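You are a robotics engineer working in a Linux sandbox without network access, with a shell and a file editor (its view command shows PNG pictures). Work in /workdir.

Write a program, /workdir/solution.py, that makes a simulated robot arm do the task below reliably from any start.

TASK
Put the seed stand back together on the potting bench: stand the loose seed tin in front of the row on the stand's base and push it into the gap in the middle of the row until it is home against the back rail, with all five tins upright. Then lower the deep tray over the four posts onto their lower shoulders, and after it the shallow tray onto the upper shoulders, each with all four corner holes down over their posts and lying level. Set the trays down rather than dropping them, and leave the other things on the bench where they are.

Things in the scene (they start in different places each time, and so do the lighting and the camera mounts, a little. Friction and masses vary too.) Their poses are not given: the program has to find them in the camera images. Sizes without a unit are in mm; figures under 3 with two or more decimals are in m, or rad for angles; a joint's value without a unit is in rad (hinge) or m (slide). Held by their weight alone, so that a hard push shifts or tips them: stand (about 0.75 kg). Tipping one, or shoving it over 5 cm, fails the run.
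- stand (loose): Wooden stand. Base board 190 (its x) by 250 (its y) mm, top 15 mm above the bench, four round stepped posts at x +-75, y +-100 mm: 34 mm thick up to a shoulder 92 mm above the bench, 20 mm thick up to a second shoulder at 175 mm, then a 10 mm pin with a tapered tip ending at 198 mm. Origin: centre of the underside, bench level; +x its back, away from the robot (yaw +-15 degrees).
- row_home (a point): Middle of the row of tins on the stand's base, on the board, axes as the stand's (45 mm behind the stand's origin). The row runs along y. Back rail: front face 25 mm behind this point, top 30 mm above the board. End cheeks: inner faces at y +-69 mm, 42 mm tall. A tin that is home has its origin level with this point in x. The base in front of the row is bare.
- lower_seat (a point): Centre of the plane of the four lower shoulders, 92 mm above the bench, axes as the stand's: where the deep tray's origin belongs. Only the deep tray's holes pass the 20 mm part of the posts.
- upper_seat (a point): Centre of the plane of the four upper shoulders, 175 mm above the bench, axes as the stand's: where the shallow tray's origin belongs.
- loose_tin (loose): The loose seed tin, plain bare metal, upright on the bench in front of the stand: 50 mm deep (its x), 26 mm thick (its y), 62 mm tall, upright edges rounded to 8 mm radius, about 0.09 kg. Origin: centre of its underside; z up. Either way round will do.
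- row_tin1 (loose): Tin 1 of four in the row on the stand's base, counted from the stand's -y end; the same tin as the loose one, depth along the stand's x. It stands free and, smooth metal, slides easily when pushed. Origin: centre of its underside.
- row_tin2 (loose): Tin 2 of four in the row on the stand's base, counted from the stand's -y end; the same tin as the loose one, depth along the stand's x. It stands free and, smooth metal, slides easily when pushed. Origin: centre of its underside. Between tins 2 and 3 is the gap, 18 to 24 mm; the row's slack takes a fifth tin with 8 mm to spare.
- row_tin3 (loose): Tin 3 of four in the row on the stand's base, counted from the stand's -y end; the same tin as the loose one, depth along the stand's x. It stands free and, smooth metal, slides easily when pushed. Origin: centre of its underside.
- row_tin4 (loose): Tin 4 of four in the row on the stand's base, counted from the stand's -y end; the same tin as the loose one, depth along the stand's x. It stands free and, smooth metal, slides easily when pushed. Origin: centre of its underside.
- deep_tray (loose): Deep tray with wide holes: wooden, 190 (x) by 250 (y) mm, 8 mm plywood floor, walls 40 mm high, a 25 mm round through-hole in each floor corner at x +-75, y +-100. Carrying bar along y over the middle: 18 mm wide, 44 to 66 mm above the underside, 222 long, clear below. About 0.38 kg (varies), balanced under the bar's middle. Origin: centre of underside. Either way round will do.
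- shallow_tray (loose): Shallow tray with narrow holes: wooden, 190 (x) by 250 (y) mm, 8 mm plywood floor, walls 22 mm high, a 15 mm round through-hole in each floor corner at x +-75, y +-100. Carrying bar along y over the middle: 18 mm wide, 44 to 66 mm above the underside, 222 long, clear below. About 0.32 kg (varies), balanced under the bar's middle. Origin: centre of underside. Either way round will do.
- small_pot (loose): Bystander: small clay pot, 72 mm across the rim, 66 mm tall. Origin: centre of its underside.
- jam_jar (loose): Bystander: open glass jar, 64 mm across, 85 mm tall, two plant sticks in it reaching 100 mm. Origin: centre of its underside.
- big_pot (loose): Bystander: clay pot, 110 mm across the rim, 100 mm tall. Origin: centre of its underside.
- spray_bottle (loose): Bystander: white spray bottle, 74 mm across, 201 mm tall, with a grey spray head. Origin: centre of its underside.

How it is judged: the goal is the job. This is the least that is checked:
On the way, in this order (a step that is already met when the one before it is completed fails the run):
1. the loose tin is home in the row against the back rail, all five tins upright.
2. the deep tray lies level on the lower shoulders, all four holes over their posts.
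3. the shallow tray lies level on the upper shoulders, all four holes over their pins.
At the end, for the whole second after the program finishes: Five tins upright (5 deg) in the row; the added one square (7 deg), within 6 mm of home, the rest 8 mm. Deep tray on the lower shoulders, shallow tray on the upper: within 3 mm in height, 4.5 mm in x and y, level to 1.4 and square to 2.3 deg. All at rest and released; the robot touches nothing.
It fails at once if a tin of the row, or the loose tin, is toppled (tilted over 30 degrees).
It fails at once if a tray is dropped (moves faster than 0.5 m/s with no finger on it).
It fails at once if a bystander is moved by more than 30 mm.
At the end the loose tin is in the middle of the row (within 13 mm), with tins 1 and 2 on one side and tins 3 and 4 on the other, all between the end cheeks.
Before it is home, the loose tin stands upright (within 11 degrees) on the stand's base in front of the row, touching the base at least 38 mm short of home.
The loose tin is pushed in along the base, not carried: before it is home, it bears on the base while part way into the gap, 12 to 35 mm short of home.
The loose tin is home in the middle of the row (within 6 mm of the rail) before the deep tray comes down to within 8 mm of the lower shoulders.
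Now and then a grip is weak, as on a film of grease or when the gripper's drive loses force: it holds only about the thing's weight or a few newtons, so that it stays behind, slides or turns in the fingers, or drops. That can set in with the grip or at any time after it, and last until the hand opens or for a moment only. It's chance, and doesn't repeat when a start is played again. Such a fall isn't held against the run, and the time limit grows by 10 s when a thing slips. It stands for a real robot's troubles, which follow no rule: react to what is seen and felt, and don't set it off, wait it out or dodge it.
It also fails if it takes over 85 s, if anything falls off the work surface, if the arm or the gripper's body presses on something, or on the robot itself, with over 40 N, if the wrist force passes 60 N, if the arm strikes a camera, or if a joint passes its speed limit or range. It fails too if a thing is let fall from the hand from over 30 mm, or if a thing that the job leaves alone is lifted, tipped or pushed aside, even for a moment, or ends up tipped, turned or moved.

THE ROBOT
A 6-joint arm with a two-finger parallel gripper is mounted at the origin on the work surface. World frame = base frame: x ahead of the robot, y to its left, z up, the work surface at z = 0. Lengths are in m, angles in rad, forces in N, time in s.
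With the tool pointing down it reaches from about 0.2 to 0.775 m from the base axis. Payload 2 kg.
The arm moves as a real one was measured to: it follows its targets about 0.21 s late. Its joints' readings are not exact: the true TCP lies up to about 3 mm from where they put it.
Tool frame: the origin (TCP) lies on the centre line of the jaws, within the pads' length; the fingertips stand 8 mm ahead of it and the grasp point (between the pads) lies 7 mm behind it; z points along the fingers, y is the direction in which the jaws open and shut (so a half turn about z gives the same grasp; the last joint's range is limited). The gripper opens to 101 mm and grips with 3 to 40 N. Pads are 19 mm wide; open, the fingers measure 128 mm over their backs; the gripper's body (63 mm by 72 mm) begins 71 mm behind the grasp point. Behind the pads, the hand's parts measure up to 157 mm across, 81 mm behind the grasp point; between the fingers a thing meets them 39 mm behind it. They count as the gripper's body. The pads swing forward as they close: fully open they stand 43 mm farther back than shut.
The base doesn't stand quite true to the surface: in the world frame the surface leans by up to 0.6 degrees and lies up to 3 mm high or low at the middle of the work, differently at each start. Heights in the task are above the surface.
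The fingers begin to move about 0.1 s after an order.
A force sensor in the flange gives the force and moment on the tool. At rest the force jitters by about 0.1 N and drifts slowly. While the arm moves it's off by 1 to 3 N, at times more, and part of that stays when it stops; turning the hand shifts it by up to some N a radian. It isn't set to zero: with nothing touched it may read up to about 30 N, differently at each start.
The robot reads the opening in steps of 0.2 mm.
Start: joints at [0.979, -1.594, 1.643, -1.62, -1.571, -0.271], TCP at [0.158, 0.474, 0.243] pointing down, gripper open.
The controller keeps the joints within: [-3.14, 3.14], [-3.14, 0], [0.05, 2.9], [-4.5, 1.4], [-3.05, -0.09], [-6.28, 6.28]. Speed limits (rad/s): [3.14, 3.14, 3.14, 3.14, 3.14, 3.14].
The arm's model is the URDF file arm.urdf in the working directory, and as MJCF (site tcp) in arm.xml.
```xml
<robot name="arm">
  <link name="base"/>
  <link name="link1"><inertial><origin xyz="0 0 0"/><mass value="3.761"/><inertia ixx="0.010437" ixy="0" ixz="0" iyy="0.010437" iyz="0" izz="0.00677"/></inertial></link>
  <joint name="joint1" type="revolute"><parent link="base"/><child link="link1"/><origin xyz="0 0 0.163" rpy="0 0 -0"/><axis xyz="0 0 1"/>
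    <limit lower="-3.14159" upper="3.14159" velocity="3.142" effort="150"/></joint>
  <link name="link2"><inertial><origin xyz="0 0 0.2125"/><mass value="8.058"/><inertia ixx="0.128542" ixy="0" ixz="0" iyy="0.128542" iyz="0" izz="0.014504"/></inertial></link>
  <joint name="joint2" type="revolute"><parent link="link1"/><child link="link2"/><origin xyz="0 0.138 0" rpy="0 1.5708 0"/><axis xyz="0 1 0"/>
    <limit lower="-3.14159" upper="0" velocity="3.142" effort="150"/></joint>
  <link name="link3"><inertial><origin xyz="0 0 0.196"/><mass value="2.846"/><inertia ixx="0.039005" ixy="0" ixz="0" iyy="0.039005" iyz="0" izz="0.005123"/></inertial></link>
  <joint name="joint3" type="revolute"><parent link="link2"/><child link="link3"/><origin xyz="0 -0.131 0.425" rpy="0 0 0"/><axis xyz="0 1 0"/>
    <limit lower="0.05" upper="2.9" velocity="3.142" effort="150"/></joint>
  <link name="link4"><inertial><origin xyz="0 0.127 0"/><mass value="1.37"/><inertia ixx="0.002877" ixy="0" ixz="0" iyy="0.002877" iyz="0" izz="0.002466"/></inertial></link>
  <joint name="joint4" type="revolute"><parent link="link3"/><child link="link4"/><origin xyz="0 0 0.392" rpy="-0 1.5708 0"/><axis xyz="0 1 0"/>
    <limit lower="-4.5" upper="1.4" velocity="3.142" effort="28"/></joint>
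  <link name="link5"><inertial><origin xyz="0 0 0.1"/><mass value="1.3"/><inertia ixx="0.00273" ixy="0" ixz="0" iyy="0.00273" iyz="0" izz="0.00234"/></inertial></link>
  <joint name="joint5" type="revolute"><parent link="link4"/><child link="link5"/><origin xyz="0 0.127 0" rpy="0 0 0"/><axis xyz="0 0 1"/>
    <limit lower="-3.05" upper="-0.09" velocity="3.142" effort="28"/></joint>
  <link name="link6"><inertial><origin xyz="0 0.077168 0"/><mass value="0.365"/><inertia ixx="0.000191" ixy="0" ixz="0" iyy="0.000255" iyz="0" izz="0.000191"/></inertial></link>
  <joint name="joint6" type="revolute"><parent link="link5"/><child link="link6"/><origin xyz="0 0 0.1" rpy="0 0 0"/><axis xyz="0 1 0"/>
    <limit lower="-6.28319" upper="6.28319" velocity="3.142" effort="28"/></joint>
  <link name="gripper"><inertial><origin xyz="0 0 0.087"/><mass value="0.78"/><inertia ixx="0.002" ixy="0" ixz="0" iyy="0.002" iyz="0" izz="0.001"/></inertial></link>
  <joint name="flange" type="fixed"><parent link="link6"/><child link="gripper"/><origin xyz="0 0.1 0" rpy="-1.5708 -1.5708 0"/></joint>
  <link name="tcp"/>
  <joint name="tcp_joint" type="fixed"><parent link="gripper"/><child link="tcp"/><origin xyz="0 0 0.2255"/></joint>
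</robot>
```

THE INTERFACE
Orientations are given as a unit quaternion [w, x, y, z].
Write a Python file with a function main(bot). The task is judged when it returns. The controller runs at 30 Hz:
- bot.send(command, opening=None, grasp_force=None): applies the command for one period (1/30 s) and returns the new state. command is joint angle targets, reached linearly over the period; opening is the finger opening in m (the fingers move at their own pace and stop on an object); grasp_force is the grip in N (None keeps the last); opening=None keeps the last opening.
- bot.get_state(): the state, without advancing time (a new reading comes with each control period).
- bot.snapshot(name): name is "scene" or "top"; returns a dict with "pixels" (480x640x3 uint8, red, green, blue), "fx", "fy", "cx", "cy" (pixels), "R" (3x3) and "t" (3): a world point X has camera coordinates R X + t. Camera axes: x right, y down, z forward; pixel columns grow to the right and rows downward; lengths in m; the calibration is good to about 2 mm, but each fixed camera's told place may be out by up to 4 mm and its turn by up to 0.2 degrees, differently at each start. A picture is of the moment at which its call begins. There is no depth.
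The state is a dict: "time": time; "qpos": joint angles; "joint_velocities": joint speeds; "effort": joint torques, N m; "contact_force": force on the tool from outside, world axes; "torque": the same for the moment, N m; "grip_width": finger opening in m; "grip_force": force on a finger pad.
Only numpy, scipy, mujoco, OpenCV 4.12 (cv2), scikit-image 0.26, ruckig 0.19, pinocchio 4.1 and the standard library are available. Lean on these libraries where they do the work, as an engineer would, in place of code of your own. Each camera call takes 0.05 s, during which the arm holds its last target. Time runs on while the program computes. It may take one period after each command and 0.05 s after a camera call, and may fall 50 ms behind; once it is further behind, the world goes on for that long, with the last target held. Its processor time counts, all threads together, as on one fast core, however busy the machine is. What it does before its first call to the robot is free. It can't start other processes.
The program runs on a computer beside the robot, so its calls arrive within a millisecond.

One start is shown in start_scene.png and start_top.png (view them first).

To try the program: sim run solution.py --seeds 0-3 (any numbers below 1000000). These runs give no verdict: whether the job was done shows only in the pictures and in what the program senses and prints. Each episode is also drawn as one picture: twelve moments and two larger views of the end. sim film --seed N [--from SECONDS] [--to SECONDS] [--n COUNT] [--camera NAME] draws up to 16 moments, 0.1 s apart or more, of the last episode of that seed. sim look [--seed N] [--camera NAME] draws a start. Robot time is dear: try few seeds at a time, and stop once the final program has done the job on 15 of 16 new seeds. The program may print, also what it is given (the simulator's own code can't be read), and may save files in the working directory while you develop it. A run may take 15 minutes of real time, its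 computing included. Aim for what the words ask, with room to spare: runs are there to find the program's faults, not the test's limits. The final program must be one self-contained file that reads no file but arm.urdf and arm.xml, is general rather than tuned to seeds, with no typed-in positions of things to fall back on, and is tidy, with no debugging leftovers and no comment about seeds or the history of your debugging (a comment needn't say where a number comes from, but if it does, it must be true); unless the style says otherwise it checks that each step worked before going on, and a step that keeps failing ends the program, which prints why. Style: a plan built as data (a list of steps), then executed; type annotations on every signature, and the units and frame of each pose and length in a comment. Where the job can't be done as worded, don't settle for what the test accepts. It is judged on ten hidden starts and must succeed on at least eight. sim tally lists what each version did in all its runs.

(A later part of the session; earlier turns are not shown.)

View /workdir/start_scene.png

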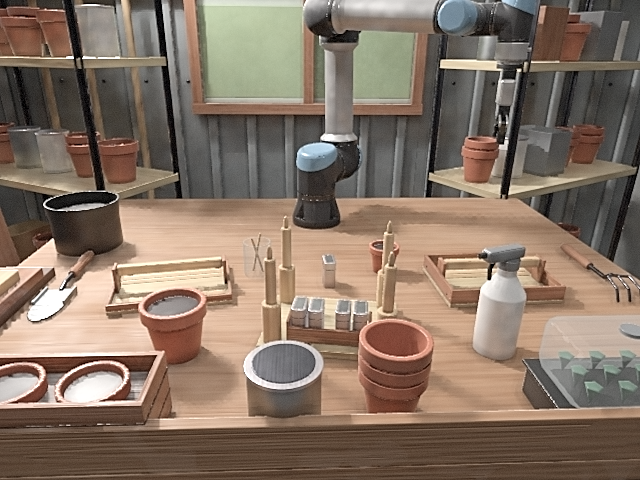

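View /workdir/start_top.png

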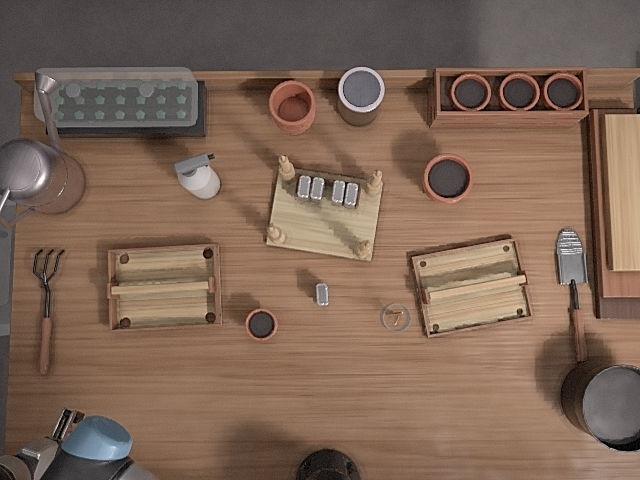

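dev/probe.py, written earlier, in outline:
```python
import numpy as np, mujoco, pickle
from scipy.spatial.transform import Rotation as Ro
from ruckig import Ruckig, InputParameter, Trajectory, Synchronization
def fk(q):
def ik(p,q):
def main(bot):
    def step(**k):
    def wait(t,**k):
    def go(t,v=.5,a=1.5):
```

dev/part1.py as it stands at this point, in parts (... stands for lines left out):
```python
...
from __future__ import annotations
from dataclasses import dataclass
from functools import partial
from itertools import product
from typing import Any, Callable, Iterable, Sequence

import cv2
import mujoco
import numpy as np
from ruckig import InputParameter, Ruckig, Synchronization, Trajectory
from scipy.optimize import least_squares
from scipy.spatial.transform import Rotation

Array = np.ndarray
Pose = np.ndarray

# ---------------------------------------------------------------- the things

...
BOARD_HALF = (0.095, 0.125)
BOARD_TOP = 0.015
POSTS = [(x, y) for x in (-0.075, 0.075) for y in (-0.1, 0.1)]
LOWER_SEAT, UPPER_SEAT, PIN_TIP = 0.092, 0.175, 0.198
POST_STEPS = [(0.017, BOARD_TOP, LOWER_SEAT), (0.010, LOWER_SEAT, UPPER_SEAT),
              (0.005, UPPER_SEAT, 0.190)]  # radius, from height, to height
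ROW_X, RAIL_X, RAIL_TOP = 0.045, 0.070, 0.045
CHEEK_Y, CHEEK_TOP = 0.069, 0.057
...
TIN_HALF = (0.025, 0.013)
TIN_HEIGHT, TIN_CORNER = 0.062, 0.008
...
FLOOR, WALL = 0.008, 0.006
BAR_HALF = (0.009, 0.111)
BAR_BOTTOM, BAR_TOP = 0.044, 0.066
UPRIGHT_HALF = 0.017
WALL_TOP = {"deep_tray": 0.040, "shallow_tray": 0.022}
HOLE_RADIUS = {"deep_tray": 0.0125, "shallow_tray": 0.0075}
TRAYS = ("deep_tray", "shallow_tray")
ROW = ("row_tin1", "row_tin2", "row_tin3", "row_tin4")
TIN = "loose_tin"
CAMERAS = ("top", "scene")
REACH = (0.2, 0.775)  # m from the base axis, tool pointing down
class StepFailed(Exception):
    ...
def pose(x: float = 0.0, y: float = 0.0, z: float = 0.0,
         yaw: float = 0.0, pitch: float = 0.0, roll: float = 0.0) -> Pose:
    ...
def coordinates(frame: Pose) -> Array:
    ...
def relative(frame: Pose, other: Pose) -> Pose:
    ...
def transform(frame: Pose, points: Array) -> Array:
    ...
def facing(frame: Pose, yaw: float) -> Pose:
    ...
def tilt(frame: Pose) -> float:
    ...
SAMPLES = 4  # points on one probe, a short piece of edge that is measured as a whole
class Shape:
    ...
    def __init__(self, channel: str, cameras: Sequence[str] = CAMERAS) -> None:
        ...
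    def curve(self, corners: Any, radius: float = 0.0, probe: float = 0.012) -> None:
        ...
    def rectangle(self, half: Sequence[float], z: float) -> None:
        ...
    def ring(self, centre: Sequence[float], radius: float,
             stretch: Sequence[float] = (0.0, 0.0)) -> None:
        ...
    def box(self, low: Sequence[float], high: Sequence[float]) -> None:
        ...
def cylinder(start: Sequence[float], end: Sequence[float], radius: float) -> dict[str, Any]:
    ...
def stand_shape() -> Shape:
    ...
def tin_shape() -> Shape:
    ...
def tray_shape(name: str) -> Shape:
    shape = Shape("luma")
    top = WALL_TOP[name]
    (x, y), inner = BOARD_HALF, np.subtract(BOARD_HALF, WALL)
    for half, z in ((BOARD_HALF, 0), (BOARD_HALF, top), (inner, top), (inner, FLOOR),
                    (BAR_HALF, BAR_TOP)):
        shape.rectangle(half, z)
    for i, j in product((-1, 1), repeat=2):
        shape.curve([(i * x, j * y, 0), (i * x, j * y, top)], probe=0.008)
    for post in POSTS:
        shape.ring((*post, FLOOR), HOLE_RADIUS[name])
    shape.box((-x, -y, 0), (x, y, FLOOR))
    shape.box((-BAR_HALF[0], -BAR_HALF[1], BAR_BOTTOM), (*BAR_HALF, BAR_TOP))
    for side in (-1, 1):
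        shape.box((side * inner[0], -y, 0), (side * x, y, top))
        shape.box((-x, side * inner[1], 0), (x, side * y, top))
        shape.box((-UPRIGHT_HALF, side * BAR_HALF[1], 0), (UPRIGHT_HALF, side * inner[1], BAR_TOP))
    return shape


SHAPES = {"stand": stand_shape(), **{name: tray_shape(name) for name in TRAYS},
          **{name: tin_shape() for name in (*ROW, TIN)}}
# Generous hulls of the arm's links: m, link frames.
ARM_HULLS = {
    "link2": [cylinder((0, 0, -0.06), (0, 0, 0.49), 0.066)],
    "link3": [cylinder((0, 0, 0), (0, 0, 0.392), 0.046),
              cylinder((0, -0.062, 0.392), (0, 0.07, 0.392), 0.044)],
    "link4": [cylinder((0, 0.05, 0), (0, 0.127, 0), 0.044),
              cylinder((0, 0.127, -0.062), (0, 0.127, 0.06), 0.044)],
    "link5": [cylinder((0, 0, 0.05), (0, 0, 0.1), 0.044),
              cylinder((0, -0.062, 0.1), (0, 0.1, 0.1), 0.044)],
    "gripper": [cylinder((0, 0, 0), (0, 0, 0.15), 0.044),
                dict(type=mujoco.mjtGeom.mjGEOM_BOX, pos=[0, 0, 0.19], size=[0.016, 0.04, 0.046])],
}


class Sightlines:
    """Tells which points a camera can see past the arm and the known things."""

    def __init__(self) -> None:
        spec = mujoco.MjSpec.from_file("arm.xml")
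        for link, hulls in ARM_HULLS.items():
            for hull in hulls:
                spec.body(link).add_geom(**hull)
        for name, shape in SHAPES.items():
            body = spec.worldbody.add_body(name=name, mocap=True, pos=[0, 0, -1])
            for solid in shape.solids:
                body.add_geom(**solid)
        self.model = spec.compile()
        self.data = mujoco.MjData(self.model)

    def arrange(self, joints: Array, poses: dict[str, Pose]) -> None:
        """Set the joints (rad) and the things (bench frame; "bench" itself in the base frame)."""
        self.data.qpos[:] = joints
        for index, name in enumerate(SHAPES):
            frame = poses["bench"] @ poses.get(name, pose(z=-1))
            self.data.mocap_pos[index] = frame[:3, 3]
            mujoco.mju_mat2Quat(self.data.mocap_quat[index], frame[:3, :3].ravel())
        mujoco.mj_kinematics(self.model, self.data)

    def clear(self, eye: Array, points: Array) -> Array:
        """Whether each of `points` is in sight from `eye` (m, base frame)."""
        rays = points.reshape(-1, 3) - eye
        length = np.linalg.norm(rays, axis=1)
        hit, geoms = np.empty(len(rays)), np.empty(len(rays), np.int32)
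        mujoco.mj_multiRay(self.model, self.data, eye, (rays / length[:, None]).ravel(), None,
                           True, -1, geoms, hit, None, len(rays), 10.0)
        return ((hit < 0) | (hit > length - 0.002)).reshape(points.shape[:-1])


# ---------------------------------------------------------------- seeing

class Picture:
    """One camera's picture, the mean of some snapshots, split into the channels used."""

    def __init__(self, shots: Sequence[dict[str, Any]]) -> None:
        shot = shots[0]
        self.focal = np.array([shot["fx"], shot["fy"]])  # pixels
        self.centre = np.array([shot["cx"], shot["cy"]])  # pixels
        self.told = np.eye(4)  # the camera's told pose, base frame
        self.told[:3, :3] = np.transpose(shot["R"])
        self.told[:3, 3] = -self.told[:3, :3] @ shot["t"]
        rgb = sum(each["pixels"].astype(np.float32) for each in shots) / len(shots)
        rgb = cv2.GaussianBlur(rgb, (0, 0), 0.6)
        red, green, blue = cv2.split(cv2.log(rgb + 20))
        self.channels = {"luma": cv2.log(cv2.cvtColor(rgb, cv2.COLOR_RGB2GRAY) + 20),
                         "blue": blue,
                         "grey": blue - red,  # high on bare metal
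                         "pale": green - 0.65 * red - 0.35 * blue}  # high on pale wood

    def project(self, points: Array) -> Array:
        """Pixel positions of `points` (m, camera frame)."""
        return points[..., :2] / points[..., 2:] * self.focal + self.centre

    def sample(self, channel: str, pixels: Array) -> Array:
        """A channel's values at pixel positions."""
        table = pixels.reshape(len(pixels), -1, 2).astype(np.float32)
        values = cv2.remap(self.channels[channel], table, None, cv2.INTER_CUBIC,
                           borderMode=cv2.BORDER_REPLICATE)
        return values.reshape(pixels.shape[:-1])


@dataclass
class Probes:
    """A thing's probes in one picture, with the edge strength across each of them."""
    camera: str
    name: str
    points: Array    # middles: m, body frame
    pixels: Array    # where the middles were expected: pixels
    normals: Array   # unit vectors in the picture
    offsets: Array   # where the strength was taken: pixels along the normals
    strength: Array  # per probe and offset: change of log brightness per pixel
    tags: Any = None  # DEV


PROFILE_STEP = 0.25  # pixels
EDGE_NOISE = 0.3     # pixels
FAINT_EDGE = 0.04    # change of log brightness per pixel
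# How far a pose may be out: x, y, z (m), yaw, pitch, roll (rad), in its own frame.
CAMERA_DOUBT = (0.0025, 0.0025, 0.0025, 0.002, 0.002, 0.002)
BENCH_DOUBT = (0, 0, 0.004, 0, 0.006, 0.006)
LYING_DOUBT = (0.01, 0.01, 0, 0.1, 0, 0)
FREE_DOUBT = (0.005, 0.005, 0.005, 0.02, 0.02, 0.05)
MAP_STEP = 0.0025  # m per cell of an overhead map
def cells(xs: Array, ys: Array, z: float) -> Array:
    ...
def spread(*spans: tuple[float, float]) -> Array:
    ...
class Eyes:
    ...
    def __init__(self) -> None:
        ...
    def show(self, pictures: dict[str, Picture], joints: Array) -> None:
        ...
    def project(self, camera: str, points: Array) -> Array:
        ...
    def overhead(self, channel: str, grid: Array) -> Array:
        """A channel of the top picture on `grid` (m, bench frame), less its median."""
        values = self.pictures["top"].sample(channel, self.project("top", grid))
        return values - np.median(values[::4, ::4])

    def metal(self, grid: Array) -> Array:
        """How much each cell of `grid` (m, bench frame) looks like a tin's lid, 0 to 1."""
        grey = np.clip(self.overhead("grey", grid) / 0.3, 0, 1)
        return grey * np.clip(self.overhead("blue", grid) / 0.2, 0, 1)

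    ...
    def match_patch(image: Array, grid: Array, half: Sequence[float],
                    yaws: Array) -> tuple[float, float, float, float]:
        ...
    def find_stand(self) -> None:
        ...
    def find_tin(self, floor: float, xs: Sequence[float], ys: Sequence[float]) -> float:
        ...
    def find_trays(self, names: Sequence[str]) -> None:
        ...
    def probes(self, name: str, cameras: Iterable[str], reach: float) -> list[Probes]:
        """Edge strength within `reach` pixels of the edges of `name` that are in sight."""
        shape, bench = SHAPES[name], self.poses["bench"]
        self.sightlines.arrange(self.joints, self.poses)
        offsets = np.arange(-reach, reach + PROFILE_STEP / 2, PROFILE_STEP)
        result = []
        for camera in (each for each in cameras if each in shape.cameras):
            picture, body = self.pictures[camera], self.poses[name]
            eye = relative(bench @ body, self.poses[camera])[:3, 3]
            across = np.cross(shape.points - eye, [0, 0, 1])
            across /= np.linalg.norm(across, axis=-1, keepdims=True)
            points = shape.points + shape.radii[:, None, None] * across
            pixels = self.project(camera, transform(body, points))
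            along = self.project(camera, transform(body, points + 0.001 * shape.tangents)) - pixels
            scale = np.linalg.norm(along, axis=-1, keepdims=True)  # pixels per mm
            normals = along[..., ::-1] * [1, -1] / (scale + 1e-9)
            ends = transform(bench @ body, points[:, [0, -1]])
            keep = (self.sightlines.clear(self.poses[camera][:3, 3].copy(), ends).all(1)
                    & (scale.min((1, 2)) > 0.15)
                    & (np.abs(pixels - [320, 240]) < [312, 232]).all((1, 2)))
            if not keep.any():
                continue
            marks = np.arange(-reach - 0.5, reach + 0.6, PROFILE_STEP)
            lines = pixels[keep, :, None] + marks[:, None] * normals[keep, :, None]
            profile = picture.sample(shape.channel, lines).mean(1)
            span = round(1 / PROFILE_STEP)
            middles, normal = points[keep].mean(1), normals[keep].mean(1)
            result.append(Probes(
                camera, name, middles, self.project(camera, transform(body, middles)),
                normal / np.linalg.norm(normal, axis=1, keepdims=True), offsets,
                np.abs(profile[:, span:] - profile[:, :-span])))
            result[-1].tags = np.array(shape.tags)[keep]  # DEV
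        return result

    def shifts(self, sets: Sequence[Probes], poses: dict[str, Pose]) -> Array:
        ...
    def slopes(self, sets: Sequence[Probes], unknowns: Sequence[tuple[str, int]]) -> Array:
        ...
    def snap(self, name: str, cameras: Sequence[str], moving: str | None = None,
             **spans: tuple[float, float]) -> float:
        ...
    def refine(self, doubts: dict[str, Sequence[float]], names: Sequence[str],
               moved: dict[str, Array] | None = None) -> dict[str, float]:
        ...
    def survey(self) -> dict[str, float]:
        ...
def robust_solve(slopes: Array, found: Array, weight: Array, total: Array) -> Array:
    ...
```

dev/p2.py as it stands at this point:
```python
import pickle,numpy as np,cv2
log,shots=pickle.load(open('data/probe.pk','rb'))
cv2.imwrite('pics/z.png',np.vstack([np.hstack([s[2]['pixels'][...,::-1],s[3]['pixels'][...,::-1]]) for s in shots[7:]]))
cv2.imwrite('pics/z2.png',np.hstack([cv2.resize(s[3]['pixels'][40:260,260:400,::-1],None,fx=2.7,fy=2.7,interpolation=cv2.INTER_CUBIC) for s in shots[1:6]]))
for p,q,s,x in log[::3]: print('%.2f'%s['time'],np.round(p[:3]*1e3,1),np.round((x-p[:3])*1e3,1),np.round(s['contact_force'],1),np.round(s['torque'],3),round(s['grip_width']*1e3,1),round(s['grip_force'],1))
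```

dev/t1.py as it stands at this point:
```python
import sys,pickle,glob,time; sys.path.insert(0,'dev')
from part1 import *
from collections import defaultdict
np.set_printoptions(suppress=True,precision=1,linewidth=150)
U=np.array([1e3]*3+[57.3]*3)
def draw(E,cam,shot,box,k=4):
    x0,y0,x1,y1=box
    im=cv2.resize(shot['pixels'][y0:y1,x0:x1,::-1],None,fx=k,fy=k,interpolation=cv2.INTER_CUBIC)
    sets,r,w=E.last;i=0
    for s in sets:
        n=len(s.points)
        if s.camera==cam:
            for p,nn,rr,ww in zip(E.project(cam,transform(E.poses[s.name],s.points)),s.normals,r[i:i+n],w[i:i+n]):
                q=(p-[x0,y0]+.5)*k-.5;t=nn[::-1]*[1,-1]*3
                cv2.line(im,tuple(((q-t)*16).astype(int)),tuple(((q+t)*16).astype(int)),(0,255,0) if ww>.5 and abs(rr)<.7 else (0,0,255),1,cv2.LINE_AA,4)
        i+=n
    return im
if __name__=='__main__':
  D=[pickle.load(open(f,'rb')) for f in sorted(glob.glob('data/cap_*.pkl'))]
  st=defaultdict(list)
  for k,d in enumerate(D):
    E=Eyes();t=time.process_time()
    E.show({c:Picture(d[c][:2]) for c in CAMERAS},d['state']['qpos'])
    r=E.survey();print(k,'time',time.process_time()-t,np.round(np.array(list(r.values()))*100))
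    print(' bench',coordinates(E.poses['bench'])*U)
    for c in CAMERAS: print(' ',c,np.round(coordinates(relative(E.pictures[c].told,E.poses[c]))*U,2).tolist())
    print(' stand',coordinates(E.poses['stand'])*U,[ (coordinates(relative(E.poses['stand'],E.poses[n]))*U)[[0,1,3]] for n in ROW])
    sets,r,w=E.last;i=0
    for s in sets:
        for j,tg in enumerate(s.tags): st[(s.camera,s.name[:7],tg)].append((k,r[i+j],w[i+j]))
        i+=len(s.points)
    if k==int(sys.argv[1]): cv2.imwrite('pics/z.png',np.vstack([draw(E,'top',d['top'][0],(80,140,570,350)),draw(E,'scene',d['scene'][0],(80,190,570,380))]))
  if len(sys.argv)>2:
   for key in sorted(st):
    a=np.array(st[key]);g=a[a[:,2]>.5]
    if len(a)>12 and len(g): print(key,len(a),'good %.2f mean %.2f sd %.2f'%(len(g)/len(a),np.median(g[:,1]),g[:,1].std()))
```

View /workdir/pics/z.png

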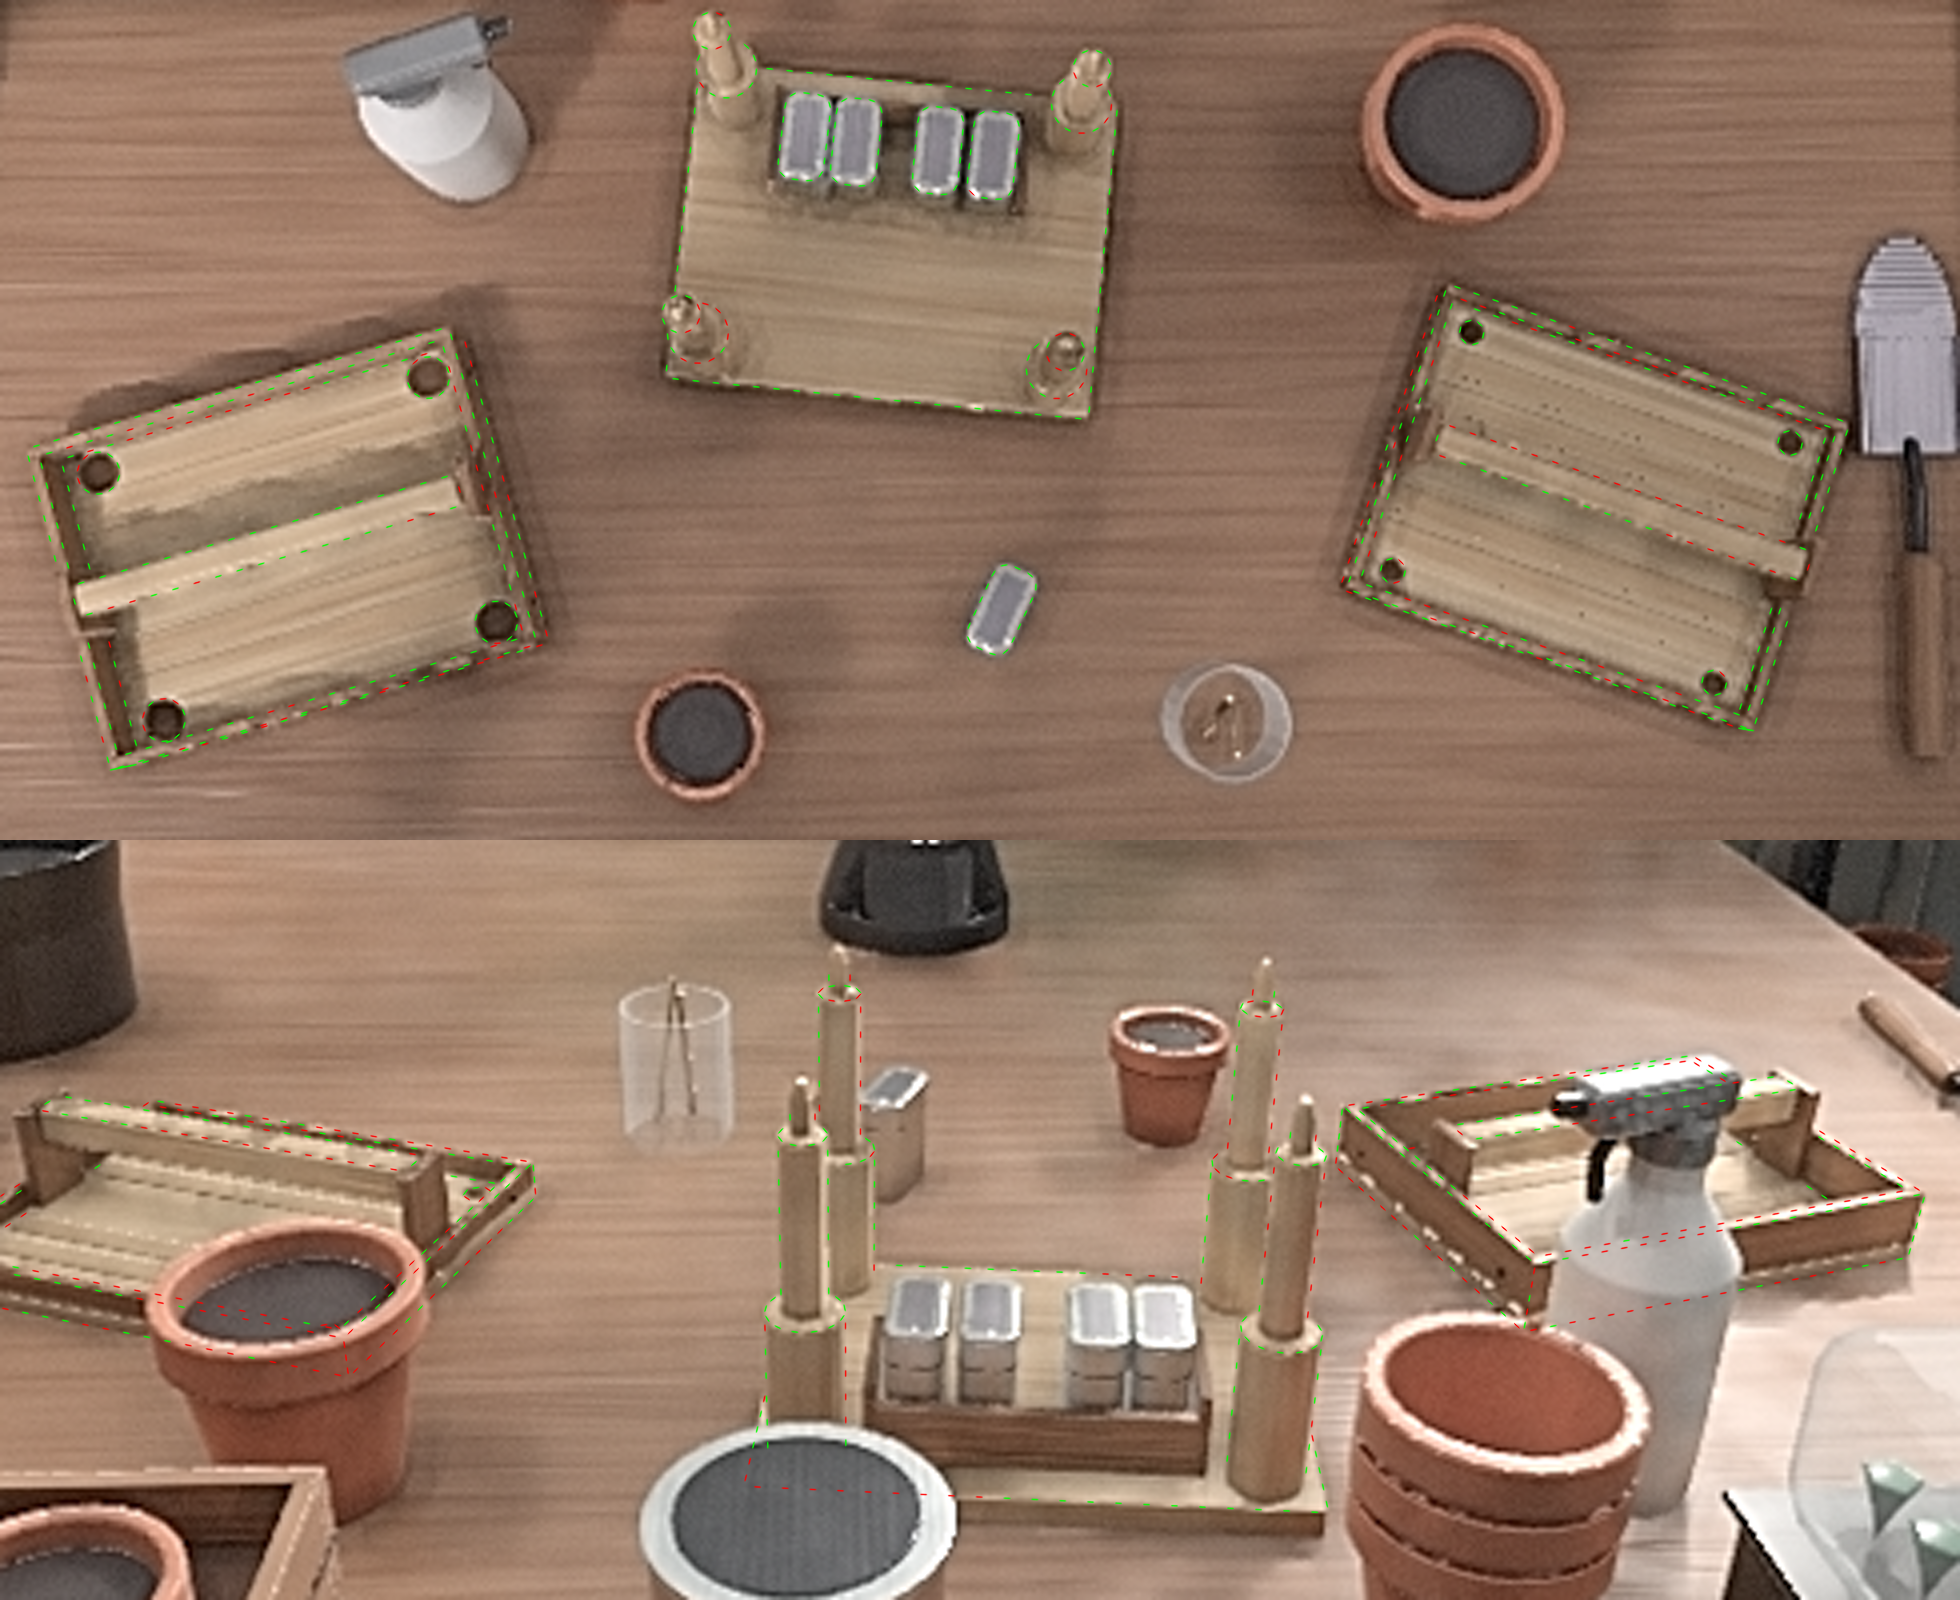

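```bash
cd /workdir; python - <<'E'
s=open('/workdir/dev/part1.py').read()
s=s.replace('''        self.channels = {"luma": cv2.log(cv2.cvtColor(rgb, cv2.COLOR_RGB2GRAY) + 20),
                         "blue": blue,
                         "grey": blue - red,  # high on bare metal
                         "pale": green - 0.65 * red - 0.35 * blue}  # high on pale wood
''','''        self.channels = {"luma": cv2.cvtColor(rgb, cv2.COLOR_RGB2GRAY), "red": red, "blue": blue}
''').replace('''        rgb = cv2.GaussianBlur(rgb, (0, 0), 0.6)
        red, green, blue = cv2.split(cv2.log(rgb + 20))
''','''        rgb = cv2.GaussianBlur(rgb, (0, 0), 0.6) + 20  # the 20 tames ratios in the dark
        red, _, blue = cv2.split(rgb)
''').replace('''        """A channel of the top picture on `grid` (m, bench frame), less its median."""
        values = self.pictures["top"].sample(channel, self.project("top", grid))
''','''        """The log of a channel of the top picture on `grid` (m, bench frame), less its median."""
        values = np.log(self.pictures["top"].sample(channel, self.project("top", grid)).clip(1))
''').replace('''        grey = np.clip(self.overhead("grey", grid) / 0.3, 0, 1)
        return grey * np.clip(self.overhead("blue", grid) / 0.2, 0, 1)
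''','''        red, blue = self.overhead("red", grid), self.overhead("blue", grid)
        return np.clip((blue - red) / 0.3, 0, 1) * np.clip(blue / 0.2, 0, 1)
''').replace("np.abs(profile[:, span:] - profile[:, :-span])))","np.abs(profile[:, span:] - profile[:, :-span]) / profile.mean(1, keepdims=True)))").replace("change of log brightness","relative change of brightness").replace("from scipy.optimize import least_squares\n","")
open('/workdir/dev/part1.py','w').write(s)
E
export OMP_NUM_THREADS=1 OPENBLAS_NUM_THREADS=1; python dev/t1.py 4 s | grep -v -E "score|width" | awk '/good/{ if ($(NF-2)>0.2||$(NF-2)<-0.2) print; next}1'
cat > dev/t2.py <<'E'
import sys; sys.path.insert(0,'dev')
from t1 import *
import probe
log,shots=pickle.load(open('data/probe.pk','rb'))
E=Eyes()
def show(s): E.show({'top':Picture([s[2]]),'scene':Picture([s[3]])},s[1]['qpos'])
def hand(s):
    x,R=probe.fk(s[1]['qpos']);H=np.eye(4);H[:3,:3]=R@np.diag([1,-1,-1]);H[:3,3]=x;return relative(E.poses['bench'],H)
show(shots[0]);E.survey();S0=E.poses['stand'].copy();print(coordinates(E.poses['bench'])*U)
print('before grip',coordinates(relative(hand(shots[6]),E.poses['deep_tray']))*U)
ims=[]
for s in shots[6:]:
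    show(s);t=time.process_time()
    E.poses['deep_tray']=hand(s)@pose(0,0,-.046,-np.pi/2)
    a=E.snap('deep_tray',CAMERAS,x=(.008,.001),y=(.008,.001),z=(.006,.001))
    b=E.snap('deep_tray',CAMERAS,y=(.002,.001),z=(.002,.001),yaw=(.01,.005),roll=(.06,.006))
    r=E.refine({'deep_tray':FREE_DOUBT},['deep_tray'])
    print(s[0],a,b,r,coordinates(relative(hand(s),E.poses['deep_tray']))*U,time.process_time()-t)
    if s[0] in('over','mid'): ims.append(np.hstack([draw(E,'top',s[2],(160,120,400,320),3),draw(E,'scene',s[3],(210,120,480,320),3)]))
    E.poses['stand']=S0
    r=E.refine({'stand':LYING_DOUBT},['stand']);print('    stand',r,coordinates(relative(S0,E.poses['stand']))*U)
cv2.imwrite('pics/z.png',np.vstack(ims))
E
python dev/t2.py
```

View /workdir/pics/z.png

```text
0 time 0.40021664100000004 [ 76.  61.  57.  94.  76. 100.  76. 100.]
 bench [ 0.  -0.   0.9  0.   0.5  0.1]
  top [1.37, -0.6, 1.12, -0.04, 0.05, 0.04]
  scene [2.48, -1.34, 1.27, 0.02, 0.12, -0.0]
 stand [639.5  46.    0.   12.8   0.    0. ] [array([ 42.6, -53.9,  -1. ]), array([ 43.1, -24.3,  -1.1]), array([43.2, 24.2, -0.8]), array([42.8, 53.6, -1.4])]
1 time 0.321155945 [ 73.  68.  58. 100. 100. 100. 100. 100.]
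 bench [-0.  -0.  -1.7  0.  -0.1  0.4]
  top [0.99, 1.83, 1.75, 0.04, -0.07, -0.08]
  scene [0.77, -0.86, -4.21, 0.14, -0.07, 0.04]
 stand [632.3 -17.    0.  -11.8   0.    0. ] [array([ 43.8, -53.2,  -1.2]), array([ 43.1, -23. ,  -0.1]), array([43.7, 24. , -0.3]), array([44.2, 54.2, -0.6])]
2 time 0.319187192 [ 72.  66.  58. 100. 100. 100. 100. 100.]
 bench [ 0.   0.  -8.  -0.  -0.6  0.1]
  top [-0.68, -0.25, -0.75, -0.09, -0.04, -0.1]
  scene [-1.6, -1.86, -1.53, 0.05, 0.03, 0.08]
 stand [622.1 -24.6   0.    2.4   0.    0. ] [array([ 43.3, -54. ,  -1.1]), array([ 44.2, -24.5,   0.3]), array([43.8, 23.8,  0.1]), array([43.6, 53.9, -1.7])]
3 time 0.31964399899999996 [ 74.  67.  60. 100. 100. 100. 100. 100.]
 bench [ 0.  -0.   4.3  0.   0.1  0.3]
  top [0.55, 1.9, -1.05, 0.02, 0.01, 0.01]
  scene [1.06, 3.56, -1.59, 0.04, -0.0, -0.08]
 stand [647.2 -20.4   0.  -14.    0.    0. ] [array([ 44.4, -52.7,   1. ]), array([ 43.9, -22.1,  -0.7]), array([44.6, 22.1,  0.1]), array([44.4, 53.9, -0.8])]
4 time 0.323557624 [ 74.  66.  57. 100. 100.  88. 100. 100.]
 bench [ 0.  -0.  -4.5  0.  -0.1  0.4]
  top [-0.42, -2.56, -1.12, -0.15, 0.03, -0.16]
  scene [-0.63, -1.33, 1.82, 0.04, 0.12, -0.19]
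 stand [650.6  28.2   0.   -6.2   0.    0. ] [array([ 43.8, -53.8,  -1.4]), array([ 43.5, -22.2,  -0.4]), array([43.8, 24.6,  0.6]), array([43.9, 53.7, -0.9])]
5 time 0.3604660909999997 [ 70.  62.  61. 100. 100. 100. 100. 100.]
 bench [ 0.   0.   4.5 -0.   0.4 -0.1]
  top [-0.16, 1.36, -1.44, -0.15, -0.05, 0.12]
  scene [-0.64, 3.24, 0.27, 0.09, 0.1, -0.01]
 stand [656.3   1.4   0.  -12.1   0.    0. ] [array([ 43.5, -54. ,  -0.6]), array([ 44. , -23.4,   0.4]), array([43.5, 24.1, -0.8]), array([44.4, 54.6,  0.6])]
6 time 0.3136395190000001 [ 73.  65.  69. 100. 100.  88.  88. 100.]
 bench [ 0.  -0.   1.6  0.   0.2  0. ]
  top [0.74, -2.3, 1.39, 0.05, -0.06, -0.06]
  scene [0.18, -1.74, 2.36, 0.06, -0.07, -0.13]
 stand [641.2 -15.9   0.   -3.4   0.    0. ] [array([ 45.1, -53.1,   0.1]), array([ 44.7, -24.2,   1.8]), array([43.9, 25.2,  2.2]), array([43.9, 53.4,  0.1])]
7 time 0.32201823399999974 [ 75.  62.  60. 100. 100. 100. 100. 100.]
 bench [-0.   0.  -1.2 -0.  -0.2  0.4]
  top [-0.36, -0.32, -1.31, 0.07, -0.01, -0.01]
  scene [-0.69, 0.73, 0.59, 0.01, -0.11, -0.02]
 stand [643.9  34.4   0.   -7.9   0.    0. ] [array([ 43.4, -53. ,   0.8]), array([ 44. , -23.5,  -0. ]), array([43.2, 23.5,  0.6]), array([44.3, 54.3,  1.4])]
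('scene', 'deep_tr', np.str_('[-95, -125, 20]')) 15 good 0.93 mean -0.26 sd 0.23
('scene', 'deep_tr', np.str_('[-95, 0, 40]')) 167 good 0.75 mean 0.65 sd 0.46
('scene', 'deep_tr', np.str_('[0, -125, 0]')) 58 good 0.36 mean 0.81 sd 0.62
('scene', 'deep_tr', np.str_('[0, 119, 8]')) 14 good 1.00 mean -0.40 sd 0.41
('scene', 'shallow', np.str_('[-75, 100, 8] o')) 15 good 0.67 mean 0.36 sd 0.29
('scene', 'shallow', np.str_('[-95, 0, 22]')) 70 good 0.64 mean 0.52 sd 0.54
('scene', 'shallow', np.str_('[0, -119, 8]')) 23 good 1.00 mean -0.71 sd 0.20
('scene', 'shallow', np.str_('[0, 119, 8]')) 22 good 0.91 mean -0.76 sd 0.25
('scene', 'shallow', np.str_('[89, 0, 22]')) 160 good 0.44 mean -0.33 sd 0.46
('scene', 'shallow', np.str_('[9, 0, 66]')) 144 good 0.82 mean 0.42 sd 0.61
('scene', 'shallow', np.str_('[95, -125, 11]')) 21 good 0.76 mean -0.23 sd 0.48
('scene', 'shallow', np.str_('[95, 0, 22]')) 168 good 0.52 mean 0.22 sd 0.44
('scene', 'stand', np.str_('[-75, -100, 134] r10')) 48 good 0.85 mean 0.24 sd 0.23
('scene', 'stand', np.str_('[-75, -100, 175] o')) 64 good 0.73 mean 0.27 sd 0.52
('scene', 'stand', np.str_('[-75, -100, 54] r-17')) 30 good 0.93 mean -0.21 sd 0.24
('scene', 'stand', np.str_('[-75, -100, 54] r17')) 48 good 0.90 mean 0.36 sd 0.32
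('scene', 'stand', np.str_('[-75, 100, 54] r-17')) 35 good 0.94 mean -0.54 sd 0.41
('scene', 'stand', np.str_('[75, -100, 134] r10')) 48 good 0.85 mean 0.29 sd 0.37
('scene', 'stand', np.str_('[75, -100, 54] r17')) 48 good 0.92 mean 0.28 sd 0.35
('scene', 'stand', np.str_('[75, 100, 54] r17')) 48 good 0.54 mean 0.28 sd 0.43
('scene', 'stand', np.str_('[95, 0, 15]')) 168 good 0.52 mean -0.23 sd 0.33
('top', 'deep_tr', np.str_('[-95, 125, 20]')) 20 good 0.80 mean -0.28 sd 0.23
('top', 'deep_tr', np.str_('[75, -100, 8] o')) 80 good 0.97 mean 0.27 sd 0.33
('top', 'deep_tr', np.str_('[75, 100, 8] o')) 80 good 0.99 mean 0.23 sd 0.36
('top', 'deep_tr', np.str_('[9, 0, 66]')) 144 good 0.90 mean 0.51 sd 0.53
('top', 'shallow', np.str_('[-89, 0, 8]')) 135 good 0.74 mean -0.24 sd 0.58
('top', 'shallow', np.str_('[-9, 0, 66]')) 144 good 0.87 mean 0.30 sd 0.43
('top', 'shallow', np.str_('[0, -125, 0]')) 64 good 0.55 mean 0.21 sd 0.33
('top', 'shallow', np.str_('[89, 0, 8]')) 152 good 0.31 mean -0.37 sd 0.33
('top', 'shallow', np.str_('[9, 0, 66]')) 144 good 0.60 mean 0.50 sd 0.58
row score 0.6703260540962219
tin score 0.9212722182273865
tray score 0.43391198
  width 0.2594151
tray score 0.37851056
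  width -0.19306701
[ 0.  -0.   1.7  0.   0.2  0. ]
before grip [  0.3  -1.2 -48.1 -89.9   0.2   0.1]
grip 0.5509077310562134 0.5535056591033936 {'deep_tray': 0.5952380952380952} [  0.3   3.1 -48.  -89.9   0.1   0. ] 0.03319646399999998
    stand {'stand': 0.7220543806646526} [ 0.  0.  0. -0.  0.  0.]
up 0.6420152187347412 0.6633614301681519 {'deep_tray': 0.6257861635220126} [  1.2   4.6 -47.9 -90.    0.4   0.2] 0.03331009400000007
    stand {'stand': 0.716012084592145} [ 0. -0.  0.  0.  0.  0.]
mid 0.6774808168411255 0.6853567957878113 {'deep_tray': 0.722397476340694} [ -0.1   2.  -46.7 -89.4   0.5   0.1] 0.031348979
    stand {'stand': 0.7384105960264901} [ 0.1 -0.   0.  -0.   0.   0. ]
over 0.6317476630210876 0.6423237323760986 {'deep_tray': 0.6845238095238095} [  1.    3.3 -46.8 -89.6   0.4   0.2] 0.03352030499999992
    stand {'stand': 0.6514285714285715} [ 0.3 -0.1  0.  -0.   0.   0. ]
left 0.6764266490936279 0.6832297444343567 {'deep_tray': 0.7198697068403909} [  0.5   4.  -47.1 -89.3   0.5   0.1] 0.03127786499999996
    stand {'stand': 0.6484018264840182} [ 0.3 -0.   0.  -0.   0.   0. ]
```

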